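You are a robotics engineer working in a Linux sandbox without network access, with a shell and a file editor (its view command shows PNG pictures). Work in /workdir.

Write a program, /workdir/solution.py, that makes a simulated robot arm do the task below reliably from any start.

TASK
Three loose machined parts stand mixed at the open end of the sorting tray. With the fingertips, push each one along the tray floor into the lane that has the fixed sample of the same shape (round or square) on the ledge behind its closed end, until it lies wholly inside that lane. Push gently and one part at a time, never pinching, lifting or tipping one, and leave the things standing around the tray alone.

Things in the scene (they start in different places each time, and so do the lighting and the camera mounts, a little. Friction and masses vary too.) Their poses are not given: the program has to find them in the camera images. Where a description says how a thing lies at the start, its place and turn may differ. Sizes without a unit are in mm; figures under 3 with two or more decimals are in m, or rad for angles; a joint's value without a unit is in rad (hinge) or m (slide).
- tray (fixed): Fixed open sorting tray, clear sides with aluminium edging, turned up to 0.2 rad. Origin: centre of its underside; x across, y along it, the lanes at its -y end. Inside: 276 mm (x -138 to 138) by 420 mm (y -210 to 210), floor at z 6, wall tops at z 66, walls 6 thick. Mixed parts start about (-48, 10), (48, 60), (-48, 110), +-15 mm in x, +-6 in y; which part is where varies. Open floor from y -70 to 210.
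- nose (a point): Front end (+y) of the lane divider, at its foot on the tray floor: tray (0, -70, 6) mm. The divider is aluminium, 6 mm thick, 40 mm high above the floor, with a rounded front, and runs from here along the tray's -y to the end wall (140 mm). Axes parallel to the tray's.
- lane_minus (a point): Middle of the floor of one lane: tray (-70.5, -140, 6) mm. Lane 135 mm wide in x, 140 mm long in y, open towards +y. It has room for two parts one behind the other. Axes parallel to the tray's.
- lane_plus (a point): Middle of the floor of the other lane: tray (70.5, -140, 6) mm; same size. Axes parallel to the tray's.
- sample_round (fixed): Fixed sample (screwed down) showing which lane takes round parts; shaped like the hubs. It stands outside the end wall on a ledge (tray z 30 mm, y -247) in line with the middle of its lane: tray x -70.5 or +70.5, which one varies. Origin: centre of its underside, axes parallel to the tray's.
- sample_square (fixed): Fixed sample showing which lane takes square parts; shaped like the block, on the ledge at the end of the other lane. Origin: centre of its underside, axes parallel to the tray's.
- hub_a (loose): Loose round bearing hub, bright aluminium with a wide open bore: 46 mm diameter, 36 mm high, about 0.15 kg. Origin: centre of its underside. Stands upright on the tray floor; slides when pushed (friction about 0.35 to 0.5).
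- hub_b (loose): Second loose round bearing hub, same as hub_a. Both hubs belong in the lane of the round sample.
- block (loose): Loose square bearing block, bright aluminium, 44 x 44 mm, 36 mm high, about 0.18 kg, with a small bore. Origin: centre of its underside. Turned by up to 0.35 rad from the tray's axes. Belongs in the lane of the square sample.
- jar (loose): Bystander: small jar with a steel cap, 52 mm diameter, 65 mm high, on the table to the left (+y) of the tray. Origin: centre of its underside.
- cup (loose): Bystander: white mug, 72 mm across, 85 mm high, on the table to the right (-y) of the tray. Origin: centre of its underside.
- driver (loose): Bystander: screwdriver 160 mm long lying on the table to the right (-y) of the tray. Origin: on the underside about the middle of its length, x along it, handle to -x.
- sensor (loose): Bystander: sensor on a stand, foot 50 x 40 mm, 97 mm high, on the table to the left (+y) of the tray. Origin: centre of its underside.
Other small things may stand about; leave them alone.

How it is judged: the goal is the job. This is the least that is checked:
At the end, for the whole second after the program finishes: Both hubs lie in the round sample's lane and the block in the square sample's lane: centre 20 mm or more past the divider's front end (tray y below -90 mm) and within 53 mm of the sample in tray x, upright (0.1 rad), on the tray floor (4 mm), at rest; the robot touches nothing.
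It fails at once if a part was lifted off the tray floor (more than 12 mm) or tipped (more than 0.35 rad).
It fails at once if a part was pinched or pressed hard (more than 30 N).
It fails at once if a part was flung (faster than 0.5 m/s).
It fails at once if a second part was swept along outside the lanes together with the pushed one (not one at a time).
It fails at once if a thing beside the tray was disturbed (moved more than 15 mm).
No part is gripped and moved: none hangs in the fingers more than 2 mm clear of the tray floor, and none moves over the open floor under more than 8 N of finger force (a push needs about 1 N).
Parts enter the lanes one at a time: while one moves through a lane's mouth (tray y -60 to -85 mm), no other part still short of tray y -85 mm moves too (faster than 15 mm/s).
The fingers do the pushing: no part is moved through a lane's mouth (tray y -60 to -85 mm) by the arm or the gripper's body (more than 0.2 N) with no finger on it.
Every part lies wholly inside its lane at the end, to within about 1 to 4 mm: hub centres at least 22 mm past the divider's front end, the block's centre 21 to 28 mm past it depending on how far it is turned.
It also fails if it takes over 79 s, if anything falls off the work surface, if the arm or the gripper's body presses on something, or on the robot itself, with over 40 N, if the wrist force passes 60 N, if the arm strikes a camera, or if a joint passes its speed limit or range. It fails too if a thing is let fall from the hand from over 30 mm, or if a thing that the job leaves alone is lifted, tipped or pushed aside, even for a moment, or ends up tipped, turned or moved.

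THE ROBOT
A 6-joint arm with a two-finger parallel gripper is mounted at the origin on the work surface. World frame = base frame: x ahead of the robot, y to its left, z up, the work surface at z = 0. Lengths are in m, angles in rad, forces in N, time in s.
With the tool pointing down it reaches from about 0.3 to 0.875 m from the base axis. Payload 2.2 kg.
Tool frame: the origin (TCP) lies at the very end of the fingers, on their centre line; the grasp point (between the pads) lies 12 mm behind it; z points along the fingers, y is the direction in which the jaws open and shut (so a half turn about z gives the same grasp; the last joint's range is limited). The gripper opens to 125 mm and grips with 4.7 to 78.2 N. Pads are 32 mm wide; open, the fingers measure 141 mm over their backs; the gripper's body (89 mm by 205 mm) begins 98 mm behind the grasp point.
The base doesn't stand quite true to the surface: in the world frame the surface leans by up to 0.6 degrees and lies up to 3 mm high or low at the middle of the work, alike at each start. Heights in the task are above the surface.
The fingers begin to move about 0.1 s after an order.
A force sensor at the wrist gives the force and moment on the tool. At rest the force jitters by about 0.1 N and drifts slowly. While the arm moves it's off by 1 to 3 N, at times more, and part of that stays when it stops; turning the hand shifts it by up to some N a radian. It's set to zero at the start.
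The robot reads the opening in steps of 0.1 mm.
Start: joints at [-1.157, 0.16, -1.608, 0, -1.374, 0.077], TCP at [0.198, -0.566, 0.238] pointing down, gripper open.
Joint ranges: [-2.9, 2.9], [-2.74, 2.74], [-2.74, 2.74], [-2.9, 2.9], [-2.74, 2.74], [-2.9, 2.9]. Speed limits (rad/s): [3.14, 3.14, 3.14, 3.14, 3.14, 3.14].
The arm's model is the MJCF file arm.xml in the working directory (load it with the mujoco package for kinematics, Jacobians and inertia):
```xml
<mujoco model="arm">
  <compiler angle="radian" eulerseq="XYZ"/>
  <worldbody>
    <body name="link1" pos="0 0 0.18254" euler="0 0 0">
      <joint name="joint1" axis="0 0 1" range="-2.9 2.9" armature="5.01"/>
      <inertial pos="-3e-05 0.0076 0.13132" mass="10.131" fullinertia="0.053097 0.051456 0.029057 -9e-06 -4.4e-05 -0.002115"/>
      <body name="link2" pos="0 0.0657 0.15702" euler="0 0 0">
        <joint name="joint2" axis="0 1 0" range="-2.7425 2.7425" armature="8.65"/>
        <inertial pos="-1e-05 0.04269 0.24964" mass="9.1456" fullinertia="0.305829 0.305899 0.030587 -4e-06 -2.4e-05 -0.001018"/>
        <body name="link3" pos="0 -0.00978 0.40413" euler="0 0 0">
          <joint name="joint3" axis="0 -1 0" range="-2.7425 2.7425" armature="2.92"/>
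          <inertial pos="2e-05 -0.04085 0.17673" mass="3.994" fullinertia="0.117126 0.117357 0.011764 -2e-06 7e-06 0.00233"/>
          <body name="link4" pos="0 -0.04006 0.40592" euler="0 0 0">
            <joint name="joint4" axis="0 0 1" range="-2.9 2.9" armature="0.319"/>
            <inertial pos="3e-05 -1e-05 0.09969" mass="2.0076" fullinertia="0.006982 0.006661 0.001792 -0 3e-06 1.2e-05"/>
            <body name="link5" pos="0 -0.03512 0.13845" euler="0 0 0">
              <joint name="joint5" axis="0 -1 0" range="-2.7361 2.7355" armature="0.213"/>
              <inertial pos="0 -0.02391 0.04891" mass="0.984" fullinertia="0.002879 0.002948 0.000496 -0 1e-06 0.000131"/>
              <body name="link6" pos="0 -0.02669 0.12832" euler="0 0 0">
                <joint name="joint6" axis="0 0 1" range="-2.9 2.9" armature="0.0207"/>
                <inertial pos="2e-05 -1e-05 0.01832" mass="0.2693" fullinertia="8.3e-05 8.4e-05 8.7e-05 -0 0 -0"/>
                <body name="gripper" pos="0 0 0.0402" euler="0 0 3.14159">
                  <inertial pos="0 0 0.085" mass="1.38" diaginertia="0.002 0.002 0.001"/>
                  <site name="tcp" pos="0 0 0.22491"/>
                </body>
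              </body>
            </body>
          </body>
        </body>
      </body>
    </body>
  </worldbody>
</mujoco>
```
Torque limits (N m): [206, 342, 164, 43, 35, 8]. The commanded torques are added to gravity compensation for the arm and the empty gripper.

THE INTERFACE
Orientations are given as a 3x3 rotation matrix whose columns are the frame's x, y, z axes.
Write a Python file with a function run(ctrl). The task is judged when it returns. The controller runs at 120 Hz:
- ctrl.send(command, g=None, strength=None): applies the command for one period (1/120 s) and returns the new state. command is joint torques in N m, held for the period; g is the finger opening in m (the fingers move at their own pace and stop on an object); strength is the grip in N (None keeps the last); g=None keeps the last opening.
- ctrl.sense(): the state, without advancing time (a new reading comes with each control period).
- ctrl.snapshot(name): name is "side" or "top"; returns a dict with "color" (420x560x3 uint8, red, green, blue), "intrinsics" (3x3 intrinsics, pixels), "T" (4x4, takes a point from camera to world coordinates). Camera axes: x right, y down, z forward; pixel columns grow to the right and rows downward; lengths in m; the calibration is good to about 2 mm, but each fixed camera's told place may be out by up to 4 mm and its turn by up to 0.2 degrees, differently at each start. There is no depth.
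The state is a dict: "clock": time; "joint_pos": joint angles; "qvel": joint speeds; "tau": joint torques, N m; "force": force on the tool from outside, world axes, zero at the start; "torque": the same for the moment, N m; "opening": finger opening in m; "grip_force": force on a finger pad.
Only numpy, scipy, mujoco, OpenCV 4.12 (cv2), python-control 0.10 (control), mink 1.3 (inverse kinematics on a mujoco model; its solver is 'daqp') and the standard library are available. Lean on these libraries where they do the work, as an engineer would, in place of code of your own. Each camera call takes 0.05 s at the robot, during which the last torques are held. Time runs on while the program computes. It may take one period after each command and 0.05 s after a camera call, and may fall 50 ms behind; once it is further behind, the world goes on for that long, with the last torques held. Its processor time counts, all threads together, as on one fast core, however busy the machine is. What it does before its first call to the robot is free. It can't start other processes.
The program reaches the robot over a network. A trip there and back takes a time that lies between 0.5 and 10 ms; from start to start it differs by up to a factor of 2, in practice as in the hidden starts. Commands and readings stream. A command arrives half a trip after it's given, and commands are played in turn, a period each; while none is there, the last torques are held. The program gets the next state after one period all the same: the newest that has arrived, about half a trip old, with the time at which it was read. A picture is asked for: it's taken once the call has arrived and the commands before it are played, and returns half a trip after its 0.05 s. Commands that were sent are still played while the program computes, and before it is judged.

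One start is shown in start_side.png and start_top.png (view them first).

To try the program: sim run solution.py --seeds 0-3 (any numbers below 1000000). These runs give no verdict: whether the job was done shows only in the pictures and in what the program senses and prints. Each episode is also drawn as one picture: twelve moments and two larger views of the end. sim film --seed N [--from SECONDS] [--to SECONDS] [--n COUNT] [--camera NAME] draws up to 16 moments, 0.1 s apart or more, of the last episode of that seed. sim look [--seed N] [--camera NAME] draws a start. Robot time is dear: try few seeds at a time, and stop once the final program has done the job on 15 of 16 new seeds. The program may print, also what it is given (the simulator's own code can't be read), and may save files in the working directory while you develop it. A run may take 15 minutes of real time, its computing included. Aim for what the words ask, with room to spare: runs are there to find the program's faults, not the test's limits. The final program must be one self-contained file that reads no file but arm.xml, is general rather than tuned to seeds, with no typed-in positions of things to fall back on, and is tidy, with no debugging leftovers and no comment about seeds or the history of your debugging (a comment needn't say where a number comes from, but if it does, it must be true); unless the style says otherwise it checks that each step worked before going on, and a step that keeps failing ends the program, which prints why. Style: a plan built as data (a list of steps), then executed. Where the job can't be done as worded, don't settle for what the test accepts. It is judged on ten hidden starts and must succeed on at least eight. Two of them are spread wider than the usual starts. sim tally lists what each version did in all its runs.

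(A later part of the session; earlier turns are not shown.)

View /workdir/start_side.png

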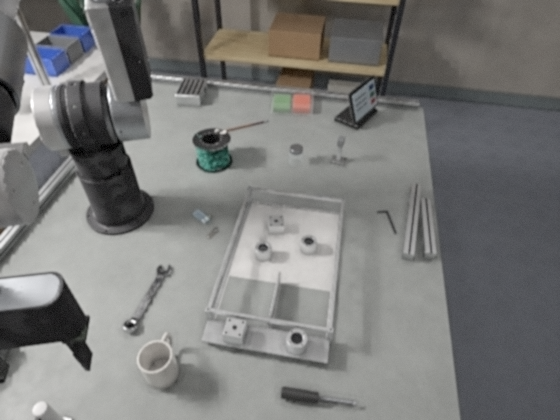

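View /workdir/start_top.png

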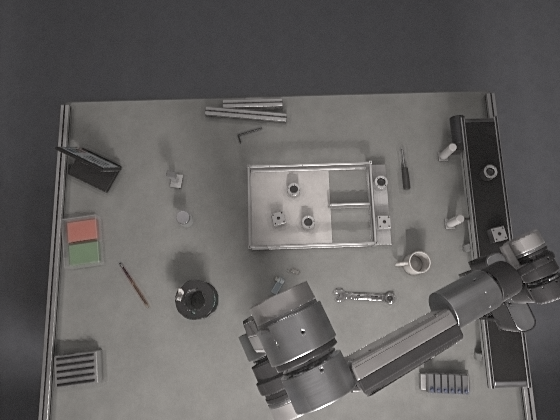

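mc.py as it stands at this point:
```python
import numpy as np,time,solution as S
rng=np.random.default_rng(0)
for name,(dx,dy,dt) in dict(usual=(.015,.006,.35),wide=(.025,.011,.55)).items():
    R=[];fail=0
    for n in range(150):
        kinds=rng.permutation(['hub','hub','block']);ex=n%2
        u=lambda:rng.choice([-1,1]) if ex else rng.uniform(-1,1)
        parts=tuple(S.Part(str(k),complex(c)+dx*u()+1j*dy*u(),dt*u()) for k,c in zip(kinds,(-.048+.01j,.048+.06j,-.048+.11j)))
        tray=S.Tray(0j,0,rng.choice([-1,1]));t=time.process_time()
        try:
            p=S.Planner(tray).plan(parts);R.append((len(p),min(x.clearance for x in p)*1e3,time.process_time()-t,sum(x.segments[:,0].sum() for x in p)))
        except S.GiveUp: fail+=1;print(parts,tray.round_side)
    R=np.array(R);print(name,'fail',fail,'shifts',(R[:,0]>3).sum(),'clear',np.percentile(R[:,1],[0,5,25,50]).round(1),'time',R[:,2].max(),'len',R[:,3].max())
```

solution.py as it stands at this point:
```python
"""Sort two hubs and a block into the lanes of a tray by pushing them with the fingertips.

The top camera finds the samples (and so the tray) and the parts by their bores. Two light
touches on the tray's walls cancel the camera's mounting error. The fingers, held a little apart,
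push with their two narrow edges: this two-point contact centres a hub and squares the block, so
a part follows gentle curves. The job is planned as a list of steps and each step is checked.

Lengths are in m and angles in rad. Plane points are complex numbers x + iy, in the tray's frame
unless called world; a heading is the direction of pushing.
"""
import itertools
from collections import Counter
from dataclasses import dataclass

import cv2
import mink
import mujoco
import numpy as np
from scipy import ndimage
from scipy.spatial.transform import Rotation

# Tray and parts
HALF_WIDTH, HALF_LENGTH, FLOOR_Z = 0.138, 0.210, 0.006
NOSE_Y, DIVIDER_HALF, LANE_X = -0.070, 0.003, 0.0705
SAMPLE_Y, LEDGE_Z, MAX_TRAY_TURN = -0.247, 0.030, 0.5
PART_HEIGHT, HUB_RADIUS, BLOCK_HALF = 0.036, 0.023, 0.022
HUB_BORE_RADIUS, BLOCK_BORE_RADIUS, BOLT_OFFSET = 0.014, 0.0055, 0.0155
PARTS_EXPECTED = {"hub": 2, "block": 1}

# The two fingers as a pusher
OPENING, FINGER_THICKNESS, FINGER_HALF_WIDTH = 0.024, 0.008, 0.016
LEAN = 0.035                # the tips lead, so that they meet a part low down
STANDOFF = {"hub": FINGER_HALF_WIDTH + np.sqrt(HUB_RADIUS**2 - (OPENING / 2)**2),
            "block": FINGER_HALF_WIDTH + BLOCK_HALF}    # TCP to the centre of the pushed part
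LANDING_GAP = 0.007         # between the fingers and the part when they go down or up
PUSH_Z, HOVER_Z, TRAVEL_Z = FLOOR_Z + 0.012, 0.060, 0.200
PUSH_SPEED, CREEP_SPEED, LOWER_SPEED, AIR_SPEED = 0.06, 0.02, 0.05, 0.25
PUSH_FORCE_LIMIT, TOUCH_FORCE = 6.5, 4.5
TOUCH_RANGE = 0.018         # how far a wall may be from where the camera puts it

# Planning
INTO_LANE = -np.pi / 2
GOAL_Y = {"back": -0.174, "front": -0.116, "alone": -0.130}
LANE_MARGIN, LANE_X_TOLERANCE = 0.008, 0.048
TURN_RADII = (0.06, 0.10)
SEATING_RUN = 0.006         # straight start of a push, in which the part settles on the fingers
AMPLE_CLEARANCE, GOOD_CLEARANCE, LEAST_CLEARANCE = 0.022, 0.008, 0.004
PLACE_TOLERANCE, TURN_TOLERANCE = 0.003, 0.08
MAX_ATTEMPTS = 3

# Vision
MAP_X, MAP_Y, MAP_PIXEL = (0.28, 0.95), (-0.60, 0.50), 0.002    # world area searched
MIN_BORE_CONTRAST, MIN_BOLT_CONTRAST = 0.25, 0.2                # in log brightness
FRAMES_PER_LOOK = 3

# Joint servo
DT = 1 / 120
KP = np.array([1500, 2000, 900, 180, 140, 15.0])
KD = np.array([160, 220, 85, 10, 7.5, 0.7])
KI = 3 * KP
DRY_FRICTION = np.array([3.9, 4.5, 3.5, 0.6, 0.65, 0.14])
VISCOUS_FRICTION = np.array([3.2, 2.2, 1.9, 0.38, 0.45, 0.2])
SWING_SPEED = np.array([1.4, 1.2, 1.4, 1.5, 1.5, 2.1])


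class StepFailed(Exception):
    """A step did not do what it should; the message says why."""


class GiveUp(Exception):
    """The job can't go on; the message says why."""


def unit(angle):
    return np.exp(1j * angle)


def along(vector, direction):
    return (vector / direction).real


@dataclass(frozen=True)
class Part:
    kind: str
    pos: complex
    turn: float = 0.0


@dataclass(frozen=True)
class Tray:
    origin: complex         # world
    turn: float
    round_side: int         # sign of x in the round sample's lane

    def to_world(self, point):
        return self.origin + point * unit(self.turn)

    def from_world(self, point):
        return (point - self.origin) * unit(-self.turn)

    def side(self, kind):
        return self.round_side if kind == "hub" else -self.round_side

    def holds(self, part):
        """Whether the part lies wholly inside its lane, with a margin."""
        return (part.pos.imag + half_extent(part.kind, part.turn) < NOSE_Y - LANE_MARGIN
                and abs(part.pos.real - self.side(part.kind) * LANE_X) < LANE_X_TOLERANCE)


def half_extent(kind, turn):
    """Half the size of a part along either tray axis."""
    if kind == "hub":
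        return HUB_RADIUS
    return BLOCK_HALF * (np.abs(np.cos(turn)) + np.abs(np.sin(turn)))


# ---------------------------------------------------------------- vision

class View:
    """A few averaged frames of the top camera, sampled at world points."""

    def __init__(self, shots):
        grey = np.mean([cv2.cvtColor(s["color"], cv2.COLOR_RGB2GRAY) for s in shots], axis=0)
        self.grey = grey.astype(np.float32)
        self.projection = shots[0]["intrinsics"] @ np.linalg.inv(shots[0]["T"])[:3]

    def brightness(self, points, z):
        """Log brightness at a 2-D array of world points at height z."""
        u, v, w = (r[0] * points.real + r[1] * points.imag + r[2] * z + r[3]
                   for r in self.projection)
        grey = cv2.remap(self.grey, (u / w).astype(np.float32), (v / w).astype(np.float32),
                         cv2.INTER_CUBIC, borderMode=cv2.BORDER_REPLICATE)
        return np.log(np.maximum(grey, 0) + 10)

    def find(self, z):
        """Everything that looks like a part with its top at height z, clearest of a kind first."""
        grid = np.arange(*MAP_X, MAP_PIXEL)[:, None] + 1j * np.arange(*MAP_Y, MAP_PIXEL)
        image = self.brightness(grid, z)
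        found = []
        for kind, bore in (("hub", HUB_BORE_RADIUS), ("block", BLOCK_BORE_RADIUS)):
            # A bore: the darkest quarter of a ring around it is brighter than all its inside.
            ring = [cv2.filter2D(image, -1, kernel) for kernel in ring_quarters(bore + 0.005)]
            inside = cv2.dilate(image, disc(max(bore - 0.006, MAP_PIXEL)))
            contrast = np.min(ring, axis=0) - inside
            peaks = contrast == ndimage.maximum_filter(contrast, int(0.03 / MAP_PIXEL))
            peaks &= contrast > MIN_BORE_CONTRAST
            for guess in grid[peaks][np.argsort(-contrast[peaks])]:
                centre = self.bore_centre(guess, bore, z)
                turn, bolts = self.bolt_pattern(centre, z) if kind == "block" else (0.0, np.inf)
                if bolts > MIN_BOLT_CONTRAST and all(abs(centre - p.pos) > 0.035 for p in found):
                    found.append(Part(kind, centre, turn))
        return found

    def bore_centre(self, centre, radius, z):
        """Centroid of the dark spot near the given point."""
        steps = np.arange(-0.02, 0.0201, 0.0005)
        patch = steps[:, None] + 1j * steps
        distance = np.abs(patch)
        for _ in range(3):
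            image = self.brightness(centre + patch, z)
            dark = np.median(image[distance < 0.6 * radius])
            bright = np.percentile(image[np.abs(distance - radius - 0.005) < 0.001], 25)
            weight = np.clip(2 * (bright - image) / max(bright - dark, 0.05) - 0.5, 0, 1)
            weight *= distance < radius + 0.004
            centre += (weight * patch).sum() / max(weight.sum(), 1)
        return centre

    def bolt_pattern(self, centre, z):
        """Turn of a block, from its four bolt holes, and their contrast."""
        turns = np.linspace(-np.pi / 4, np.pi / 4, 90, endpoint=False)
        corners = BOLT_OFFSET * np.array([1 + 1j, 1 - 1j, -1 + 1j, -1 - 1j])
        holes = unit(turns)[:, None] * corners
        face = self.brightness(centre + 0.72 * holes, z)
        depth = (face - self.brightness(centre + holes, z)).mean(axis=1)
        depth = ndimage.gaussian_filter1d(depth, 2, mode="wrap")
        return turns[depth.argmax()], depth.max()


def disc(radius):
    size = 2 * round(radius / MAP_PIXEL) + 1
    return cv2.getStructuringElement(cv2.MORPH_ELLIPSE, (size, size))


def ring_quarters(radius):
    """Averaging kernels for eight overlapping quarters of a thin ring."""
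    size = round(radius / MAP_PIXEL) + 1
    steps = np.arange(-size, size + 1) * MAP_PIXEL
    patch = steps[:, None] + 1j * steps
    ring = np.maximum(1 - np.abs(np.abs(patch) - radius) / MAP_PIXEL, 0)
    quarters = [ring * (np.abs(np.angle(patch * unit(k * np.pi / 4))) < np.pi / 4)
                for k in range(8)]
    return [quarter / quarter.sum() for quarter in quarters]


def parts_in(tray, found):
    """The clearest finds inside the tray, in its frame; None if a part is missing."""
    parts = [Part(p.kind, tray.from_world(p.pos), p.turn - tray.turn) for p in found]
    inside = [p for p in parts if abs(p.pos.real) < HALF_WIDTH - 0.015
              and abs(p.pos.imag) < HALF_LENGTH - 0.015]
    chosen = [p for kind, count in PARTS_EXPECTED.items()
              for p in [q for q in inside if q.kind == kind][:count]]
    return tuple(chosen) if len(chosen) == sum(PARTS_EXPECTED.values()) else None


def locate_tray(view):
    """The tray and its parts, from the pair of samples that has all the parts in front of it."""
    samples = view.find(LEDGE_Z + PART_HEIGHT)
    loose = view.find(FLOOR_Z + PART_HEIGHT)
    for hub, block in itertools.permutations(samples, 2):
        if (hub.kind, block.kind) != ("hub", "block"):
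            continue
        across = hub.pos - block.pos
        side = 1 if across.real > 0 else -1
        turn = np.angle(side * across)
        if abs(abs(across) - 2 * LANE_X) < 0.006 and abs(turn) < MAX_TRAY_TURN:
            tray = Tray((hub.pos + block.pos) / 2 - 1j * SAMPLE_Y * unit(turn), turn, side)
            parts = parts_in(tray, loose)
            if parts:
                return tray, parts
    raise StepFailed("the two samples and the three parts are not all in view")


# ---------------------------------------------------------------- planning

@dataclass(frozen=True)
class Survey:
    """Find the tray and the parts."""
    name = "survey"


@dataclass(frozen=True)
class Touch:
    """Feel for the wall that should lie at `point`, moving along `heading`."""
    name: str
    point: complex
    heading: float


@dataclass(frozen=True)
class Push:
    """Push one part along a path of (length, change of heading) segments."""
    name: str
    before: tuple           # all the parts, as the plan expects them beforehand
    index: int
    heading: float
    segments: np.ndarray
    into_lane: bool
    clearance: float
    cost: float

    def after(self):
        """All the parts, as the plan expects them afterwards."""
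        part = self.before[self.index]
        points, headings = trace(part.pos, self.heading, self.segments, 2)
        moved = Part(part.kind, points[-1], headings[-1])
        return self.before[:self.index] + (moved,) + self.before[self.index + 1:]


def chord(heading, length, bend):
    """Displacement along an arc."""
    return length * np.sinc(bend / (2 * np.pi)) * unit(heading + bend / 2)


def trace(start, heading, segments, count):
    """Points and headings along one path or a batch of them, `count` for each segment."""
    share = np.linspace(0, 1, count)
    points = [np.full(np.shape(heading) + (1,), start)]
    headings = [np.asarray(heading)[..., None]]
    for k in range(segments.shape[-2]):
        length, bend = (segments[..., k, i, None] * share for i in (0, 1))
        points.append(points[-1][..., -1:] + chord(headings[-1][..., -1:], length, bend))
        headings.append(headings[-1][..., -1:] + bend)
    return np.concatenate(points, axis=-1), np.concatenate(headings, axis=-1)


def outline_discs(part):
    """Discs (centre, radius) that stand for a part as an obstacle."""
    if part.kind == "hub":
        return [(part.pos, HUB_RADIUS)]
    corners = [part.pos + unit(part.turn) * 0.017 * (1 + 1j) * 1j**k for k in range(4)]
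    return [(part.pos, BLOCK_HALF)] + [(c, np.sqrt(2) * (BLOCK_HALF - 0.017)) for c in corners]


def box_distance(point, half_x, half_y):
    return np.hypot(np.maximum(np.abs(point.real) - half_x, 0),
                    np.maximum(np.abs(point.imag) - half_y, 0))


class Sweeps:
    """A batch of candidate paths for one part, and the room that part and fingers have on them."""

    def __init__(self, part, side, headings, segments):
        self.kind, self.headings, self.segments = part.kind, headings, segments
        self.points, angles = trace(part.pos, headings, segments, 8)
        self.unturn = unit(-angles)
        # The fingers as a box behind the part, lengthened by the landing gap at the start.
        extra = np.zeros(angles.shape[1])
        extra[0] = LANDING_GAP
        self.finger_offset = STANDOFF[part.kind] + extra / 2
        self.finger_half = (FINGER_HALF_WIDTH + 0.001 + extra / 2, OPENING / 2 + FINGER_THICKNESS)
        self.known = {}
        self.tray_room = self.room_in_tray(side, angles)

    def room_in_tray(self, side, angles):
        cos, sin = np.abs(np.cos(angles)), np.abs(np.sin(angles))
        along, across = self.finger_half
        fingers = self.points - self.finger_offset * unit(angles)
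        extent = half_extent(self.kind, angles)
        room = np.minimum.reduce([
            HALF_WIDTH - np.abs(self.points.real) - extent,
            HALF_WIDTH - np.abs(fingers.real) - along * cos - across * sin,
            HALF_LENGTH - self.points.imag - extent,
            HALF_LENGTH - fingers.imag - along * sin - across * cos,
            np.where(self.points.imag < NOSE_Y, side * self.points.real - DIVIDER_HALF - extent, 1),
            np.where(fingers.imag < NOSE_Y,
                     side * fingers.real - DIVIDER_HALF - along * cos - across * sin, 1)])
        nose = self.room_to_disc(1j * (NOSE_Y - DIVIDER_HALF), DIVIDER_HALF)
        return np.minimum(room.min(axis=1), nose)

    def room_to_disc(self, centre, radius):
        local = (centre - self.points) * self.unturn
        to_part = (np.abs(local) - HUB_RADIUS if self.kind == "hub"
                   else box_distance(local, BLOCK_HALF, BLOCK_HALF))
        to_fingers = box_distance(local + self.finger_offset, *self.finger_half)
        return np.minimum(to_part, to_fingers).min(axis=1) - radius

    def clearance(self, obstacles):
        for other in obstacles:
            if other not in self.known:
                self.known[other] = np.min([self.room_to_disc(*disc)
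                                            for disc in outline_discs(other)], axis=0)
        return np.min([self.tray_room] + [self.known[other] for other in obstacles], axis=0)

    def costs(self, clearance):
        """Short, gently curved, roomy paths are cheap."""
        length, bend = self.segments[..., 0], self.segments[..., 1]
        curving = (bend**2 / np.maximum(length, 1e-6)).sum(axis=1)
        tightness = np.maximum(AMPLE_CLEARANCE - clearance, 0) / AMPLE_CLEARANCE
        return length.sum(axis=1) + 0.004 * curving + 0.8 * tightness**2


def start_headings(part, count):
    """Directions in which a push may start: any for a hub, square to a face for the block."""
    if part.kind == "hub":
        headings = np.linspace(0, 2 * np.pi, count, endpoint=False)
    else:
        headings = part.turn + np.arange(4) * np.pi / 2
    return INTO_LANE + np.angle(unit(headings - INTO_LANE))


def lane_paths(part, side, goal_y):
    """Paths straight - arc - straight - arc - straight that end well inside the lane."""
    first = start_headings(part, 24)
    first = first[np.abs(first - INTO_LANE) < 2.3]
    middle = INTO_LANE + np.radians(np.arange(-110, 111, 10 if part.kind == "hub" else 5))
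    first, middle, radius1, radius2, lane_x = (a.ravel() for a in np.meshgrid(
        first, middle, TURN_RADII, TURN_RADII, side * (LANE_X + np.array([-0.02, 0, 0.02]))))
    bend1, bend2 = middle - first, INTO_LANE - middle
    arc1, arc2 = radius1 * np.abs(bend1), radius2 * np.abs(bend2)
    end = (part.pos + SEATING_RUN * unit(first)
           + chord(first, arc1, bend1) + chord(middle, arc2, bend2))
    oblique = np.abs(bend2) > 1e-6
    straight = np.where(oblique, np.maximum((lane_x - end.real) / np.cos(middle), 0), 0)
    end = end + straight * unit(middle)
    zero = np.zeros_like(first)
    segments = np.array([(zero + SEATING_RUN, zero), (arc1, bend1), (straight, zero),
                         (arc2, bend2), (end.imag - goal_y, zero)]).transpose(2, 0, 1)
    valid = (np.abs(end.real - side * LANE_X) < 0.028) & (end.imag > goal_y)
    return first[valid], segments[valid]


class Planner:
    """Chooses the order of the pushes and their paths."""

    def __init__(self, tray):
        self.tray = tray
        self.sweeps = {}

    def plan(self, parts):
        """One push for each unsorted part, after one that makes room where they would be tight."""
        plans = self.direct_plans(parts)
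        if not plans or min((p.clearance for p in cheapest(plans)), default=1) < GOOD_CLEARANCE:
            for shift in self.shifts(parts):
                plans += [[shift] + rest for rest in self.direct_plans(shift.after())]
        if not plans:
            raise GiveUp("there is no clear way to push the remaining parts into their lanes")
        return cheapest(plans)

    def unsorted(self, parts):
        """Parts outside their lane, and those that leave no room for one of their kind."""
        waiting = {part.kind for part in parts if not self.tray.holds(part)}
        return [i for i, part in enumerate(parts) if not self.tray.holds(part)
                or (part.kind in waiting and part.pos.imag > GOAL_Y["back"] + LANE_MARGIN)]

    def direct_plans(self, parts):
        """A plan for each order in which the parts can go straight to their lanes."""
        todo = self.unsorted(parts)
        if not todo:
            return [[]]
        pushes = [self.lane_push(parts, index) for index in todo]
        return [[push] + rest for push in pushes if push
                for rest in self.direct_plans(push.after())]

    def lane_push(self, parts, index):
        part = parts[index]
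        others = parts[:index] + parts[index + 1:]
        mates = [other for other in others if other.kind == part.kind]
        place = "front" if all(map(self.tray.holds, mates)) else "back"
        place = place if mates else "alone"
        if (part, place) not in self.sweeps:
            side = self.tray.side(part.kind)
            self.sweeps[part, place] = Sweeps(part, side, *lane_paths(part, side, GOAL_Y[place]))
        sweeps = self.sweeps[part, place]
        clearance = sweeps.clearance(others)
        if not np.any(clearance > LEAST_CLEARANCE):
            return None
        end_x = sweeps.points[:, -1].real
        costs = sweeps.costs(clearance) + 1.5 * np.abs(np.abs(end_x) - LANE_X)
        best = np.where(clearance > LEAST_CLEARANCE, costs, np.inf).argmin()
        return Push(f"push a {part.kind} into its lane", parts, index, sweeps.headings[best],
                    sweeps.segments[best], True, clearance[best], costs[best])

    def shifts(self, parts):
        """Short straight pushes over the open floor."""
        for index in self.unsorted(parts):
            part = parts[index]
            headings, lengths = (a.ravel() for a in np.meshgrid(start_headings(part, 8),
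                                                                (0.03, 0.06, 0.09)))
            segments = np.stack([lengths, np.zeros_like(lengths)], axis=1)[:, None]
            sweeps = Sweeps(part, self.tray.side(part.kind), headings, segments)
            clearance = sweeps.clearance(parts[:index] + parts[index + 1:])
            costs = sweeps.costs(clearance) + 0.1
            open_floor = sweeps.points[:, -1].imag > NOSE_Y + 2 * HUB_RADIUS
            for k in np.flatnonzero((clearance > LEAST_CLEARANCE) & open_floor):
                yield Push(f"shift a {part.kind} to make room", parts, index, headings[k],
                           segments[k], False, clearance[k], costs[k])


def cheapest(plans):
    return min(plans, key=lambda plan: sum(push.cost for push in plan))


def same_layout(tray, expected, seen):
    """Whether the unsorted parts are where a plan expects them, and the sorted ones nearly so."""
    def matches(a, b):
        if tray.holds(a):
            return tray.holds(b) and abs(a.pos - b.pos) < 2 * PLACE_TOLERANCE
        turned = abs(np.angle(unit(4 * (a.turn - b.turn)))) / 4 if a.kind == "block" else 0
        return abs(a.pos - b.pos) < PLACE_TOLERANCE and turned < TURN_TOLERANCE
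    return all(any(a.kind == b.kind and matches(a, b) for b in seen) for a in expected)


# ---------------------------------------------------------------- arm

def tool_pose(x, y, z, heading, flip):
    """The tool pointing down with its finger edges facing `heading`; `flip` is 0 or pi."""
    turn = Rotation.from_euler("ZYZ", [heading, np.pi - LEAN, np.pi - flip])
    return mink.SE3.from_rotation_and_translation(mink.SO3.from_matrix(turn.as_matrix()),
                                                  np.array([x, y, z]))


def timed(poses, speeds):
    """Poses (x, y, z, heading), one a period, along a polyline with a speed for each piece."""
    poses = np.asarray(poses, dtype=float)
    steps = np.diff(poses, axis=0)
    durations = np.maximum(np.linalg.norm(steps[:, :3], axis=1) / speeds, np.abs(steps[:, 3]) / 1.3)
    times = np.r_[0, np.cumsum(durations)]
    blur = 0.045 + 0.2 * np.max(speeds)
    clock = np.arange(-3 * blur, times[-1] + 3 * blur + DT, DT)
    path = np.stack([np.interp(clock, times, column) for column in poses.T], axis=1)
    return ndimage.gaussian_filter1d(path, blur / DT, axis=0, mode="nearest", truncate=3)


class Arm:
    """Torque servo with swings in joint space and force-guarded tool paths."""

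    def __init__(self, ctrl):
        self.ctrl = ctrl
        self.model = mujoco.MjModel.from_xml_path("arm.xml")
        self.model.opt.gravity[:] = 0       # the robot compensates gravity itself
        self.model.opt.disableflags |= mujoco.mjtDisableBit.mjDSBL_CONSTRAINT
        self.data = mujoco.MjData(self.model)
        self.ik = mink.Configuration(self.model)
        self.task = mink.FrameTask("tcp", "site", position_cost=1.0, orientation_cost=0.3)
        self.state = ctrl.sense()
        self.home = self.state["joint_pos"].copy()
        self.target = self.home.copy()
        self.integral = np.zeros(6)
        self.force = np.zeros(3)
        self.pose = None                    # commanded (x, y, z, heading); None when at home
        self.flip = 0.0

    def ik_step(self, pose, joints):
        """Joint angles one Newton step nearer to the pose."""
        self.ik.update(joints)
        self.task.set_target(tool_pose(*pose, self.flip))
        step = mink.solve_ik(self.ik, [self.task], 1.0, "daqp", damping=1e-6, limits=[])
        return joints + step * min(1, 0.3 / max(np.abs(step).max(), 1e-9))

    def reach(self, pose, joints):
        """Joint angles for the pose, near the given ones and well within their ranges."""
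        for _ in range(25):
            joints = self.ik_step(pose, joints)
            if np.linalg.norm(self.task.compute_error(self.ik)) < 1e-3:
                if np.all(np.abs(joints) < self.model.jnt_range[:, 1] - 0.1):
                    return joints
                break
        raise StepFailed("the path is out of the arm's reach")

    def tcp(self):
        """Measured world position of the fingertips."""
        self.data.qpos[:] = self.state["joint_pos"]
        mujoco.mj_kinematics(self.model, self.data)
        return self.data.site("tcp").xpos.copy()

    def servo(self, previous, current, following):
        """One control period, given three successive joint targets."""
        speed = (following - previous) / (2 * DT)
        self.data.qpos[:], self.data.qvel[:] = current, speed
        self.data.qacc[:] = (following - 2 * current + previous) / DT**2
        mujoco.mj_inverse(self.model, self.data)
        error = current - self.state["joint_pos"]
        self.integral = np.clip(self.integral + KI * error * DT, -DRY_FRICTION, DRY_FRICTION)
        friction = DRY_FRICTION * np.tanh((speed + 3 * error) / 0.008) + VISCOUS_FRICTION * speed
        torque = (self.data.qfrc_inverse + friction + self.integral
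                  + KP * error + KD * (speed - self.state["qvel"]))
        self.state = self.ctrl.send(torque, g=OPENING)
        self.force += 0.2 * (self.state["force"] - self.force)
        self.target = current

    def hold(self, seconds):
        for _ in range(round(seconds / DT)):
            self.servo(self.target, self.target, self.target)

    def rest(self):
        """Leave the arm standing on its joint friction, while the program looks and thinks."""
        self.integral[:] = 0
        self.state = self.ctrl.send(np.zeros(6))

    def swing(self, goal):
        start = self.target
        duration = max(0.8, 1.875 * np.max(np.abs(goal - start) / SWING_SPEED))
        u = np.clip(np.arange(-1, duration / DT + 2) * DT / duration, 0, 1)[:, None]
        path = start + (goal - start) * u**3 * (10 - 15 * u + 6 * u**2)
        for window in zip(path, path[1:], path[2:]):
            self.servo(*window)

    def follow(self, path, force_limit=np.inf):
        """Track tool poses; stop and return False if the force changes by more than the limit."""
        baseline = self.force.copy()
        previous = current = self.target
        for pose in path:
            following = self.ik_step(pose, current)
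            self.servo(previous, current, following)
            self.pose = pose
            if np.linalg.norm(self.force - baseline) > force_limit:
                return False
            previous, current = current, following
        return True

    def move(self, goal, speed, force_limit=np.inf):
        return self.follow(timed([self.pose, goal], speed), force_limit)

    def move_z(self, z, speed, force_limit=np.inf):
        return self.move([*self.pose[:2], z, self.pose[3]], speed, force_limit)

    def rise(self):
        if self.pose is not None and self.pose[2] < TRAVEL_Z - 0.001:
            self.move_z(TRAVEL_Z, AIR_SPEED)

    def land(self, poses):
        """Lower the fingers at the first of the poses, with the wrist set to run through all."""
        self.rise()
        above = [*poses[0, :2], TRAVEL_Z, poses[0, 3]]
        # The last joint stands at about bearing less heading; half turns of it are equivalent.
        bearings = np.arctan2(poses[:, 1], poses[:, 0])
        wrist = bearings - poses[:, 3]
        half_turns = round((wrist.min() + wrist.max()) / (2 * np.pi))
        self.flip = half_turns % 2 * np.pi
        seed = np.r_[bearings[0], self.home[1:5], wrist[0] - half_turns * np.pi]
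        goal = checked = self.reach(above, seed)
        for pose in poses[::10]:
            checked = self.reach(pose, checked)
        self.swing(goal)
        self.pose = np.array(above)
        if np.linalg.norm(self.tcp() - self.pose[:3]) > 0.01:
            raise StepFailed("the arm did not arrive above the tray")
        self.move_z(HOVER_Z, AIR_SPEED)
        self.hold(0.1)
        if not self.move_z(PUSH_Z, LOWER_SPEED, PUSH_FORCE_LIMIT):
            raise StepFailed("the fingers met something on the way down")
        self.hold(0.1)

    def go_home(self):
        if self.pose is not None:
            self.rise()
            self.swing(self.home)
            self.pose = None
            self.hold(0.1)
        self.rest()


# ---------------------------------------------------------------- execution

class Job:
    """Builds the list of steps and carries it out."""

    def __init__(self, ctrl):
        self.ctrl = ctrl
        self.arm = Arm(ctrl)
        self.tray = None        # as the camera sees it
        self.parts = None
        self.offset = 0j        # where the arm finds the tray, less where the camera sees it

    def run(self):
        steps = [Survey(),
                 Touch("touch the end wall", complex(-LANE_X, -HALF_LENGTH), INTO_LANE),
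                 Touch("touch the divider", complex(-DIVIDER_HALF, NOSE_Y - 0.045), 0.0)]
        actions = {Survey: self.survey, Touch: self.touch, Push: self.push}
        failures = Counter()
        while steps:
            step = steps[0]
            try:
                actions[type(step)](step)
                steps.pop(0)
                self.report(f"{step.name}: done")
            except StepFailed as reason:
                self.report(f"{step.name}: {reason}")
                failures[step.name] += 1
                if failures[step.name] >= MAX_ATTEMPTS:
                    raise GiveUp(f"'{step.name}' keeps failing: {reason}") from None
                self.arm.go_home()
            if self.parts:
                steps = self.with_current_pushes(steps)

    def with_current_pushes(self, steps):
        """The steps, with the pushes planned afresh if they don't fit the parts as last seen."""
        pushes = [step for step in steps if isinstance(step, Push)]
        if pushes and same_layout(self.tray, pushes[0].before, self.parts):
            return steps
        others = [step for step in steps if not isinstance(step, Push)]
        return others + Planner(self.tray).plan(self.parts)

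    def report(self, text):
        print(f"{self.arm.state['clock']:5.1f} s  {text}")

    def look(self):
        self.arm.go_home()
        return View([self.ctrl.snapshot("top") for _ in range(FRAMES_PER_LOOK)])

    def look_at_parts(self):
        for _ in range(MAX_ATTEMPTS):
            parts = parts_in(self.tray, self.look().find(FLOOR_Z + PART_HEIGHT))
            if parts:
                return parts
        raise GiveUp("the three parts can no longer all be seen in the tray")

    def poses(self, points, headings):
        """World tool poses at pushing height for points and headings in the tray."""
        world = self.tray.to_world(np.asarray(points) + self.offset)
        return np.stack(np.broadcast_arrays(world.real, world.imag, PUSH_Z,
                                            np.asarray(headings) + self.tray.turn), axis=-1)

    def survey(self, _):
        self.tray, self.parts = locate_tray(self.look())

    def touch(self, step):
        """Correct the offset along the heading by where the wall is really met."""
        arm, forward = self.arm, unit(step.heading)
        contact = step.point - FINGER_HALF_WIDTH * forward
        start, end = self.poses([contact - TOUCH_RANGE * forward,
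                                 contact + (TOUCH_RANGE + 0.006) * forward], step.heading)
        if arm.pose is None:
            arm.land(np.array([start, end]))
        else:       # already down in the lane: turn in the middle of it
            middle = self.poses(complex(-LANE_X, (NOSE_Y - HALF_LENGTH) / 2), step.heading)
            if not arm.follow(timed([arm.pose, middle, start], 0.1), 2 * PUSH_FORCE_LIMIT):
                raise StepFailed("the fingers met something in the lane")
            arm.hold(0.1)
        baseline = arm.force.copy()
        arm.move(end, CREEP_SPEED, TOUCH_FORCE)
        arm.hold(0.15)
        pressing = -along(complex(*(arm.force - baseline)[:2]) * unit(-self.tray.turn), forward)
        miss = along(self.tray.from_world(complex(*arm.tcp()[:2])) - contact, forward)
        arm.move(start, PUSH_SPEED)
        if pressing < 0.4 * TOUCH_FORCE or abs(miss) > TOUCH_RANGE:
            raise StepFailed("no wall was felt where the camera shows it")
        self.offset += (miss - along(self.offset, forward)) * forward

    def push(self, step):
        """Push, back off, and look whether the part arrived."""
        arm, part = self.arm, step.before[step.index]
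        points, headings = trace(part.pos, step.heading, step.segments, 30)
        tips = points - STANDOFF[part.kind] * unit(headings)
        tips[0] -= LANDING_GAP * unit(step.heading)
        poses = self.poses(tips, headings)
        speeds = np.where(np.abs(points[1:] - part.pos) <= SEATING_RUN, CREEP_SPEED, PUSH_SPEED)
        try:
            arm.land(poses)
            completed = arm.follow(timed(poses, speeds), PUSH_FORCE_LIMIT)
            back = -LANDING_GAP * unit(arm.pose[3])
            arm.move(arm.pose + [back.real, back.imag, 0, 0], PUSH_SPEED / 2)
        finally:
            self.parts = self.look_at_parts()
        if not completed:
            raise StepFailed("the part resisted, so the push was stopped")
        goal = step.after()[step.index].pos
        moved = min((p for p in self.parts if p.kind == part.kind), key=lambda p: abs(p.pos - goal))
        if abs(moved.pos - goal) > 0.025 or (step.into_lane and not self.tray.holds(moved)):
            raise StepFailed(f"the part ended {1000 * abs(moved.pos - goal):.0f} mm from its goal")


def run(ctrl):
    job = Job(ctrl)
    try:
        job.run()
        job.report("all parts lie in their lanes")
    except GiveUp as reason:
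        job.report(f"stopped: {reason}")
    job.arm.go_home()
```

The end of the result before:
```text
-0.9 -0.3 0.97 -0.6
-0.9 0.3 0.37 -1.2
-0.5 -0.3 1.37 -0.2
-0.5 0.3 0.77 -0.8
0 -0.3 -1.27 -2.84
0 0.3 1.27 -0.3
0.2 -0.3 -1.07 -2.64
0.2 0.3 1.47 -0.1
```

```bash
cd /workdir; python - <<'E'
s=open('solution.py').read()
def rep(a,b):
    global s
    assert s.count(a)==1,a
    s=s.replace(a,b)
rep('''        start, end = self.poses([contact - TOUCH_RANGE * forward,
                                 contact + (TOUCH_RANGE + 0.006) * forward], step.heading)
        if arm.pose is None:
            arm.land(np.array([start, end]))
        else:       # already down in the lane: turn in the middle of it
''','''        near, far = contact - TOUCH_RANGE * forward, contact + (TOUCH_RANGE + 0.006) * forward
        start, end = self.poses([near, far], step.heading)
        if arm.pose is None:    # land with room in the wrist for both touches
            arm.land(self.poses(near, [step.heading, INTO_LANE, ACROSS_LANE]))
        else:                   # already down in the lane: turn in the middle of it
''')
rep("INTO_LANE = -np.pi / 2","INTO_LANE, ACROSS_LANE = -np.pi / 2, 0.0")
rep('''NOSE_Y - 0.045), 0.0)]''','''NOSE_Y - 0.045), ACROSS_LANE)]''')
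rep('''        pressing = -along(complex(*(arm.force - baseline)[:2]) * unit(-self.tray.turn), forward)
''','''        pressing = along(complex(*(baseline - arm.force)[:2]), unit(step.heading + self.tray.turn))
''')
rep('''        for pose in poses[::10]:
''','''        for pose in (*poses[::10], poses[-1]):
''')
open('solution.py','w').write(s)
E
awk 'length>100' solution.py
cat > inj1.txt <<'E'

_f=Arm.follow;_n=[0]
def follow(self,path,force_limit=np.inf):
    if force_limit==PUSH_FORCE_LIMIT and len(path)>400:
        _n[0]+=1
        if _n[0]==1:
            _f(self,path[:int(len(path)*0.80)],force_limit);return False
    return _f(self,path,force_limit)
Arm.follow=follow
E
cat > inj2.txt <<'E'

_p=Planner.plan;_n=[0]
def plan(self,parts):
    _n[0]+=1
    if _n[0]>1:return _p(self,parts)
    return cheapest([[s]+r for s in self.shifts(parts) if parts[s.index].kind=='block' for r in self.direct_plans(s.after())])
Planner.plan=plan
E
cat solution.py inj1.txt dbg.txt > dev1.py;cat solution.py inj2.txt dbg.txt > dev2.py; sim run dev1.py --seeds 3; sim run dev2.py --seeds 7; python mc.py | tail -1|cut -c1-200
```

```text
seed 3: ran (59.01 s, 0.33 s of it while the program computed)
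  peaks (forces smoothed over 0.04 s; joint_speed as a share of its limit): {'wrist_N': 8.88, 'joint_speed': 0.67}
  printed:
      0.0 s  survey: done
      5.8 s  touch the end wall: done
      9.9 s  touch the divider: done
       clear 29 off (-0+3.7j) [('h', '(-33+108j)', '0j'), ('h*', '(70-174j)', '(-0.2+46.7j)'), ('b', '(-44+14j)', '(-0-0j)')] 0.26
     22.8 s  push a hub into its lane: the part resisted, so the push was stopped
       clear 44 off (-0+3.7j) [('h', '(-33+108j)', '(-0-0j)'), ('h*', '(70-174j)', '(0.7+1.8j)'), ('b', '(-45+14j)', '-0j')] 0.26
     32.1 s  push a hub into its lane: done
       clear 15 off (-0+3.7j) [('h*', '(50-116j)', '(-0.2+2j)'), ('h', '(70-174j)', '(0.8+1.8j)'), ('b', '(-45+14j)', '0j')] 0.26
     45.8 s  push a hub into its lane: done
       clear 22 off (-0+3.7j) [('h', '(50-116j)', '(-0.2+2j)'), ('h', '(70-174j)', '(0.7+1.8j)'), ('b*', '(-70-130j)', '(1.2+0.8j)')] -0.02
     57.5 s  push a block into its lane: done
     57.5 s  all parts lie in their lanes
seed 3 drawn, picture: /workdir/pics/film_19_3.png
1 run
seed 7: ran (64.4 s, 0.57 s of it while the program computed)
  peaks (forces smoothed over 0.04 s; joint_speed as a share of its limit): {'wrist_N': 8.02, 'joint_speed': 0.67}
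  printed:
      0.0 s  survey: done
      6.6 s  touch the end wall: done
     10.7 s  touch the divider: done
       clear 44 off (0.6+1.2j) [('h', '(-59+111j)', '(-0-0j)'), ('h', '(-50+9j)', '(-0+0j)'), ('b*', '(66+90j)', '(0.7+0.1j)')] -0.31
     20.9 s  shift a block to make room: done
       clear 20 off (0.6+1.2j) [('h', '(-59+111j)', '(-0-0j)'), ('h*', '(70-174j)', '(-0.5+0.9j)'), ('b', '(66+90j)', '(0.7+0.1j)')] -0.31
     34.5 s  push a hub into its lane: done
       clear 15 off (0.6+1.2j) [('h*', '(50-116j)', '(-0.5+0.8j)'), ('h', '(70-174j)', '(-0.5+0.9j)'), ('b', '(66+90j)', '(0.7+0.1j)')] -0.31
     48.7 s  push a hub into its lane: done
       clear 20 off (0.6+1.2j) [('h', '(50-116j)', '(-0.5+0.8j)'), ('h', '(70-174j)', '(-0.5+0.9j)'), ('b*', '(-70-130j)', '(1.4+0.1j)')] 0.02
     62.8 s  push a block into its lane: done
     62.8 s  all parts lie in their lanes
seed 7 drawn, picture: /workdir/pics/film_20_7.png
1 run
wide fail 4 shifts 11 clear [ 6.4  8.9 15.2 15.4] time 1.679771598000002 len 0.8158060330493871
```

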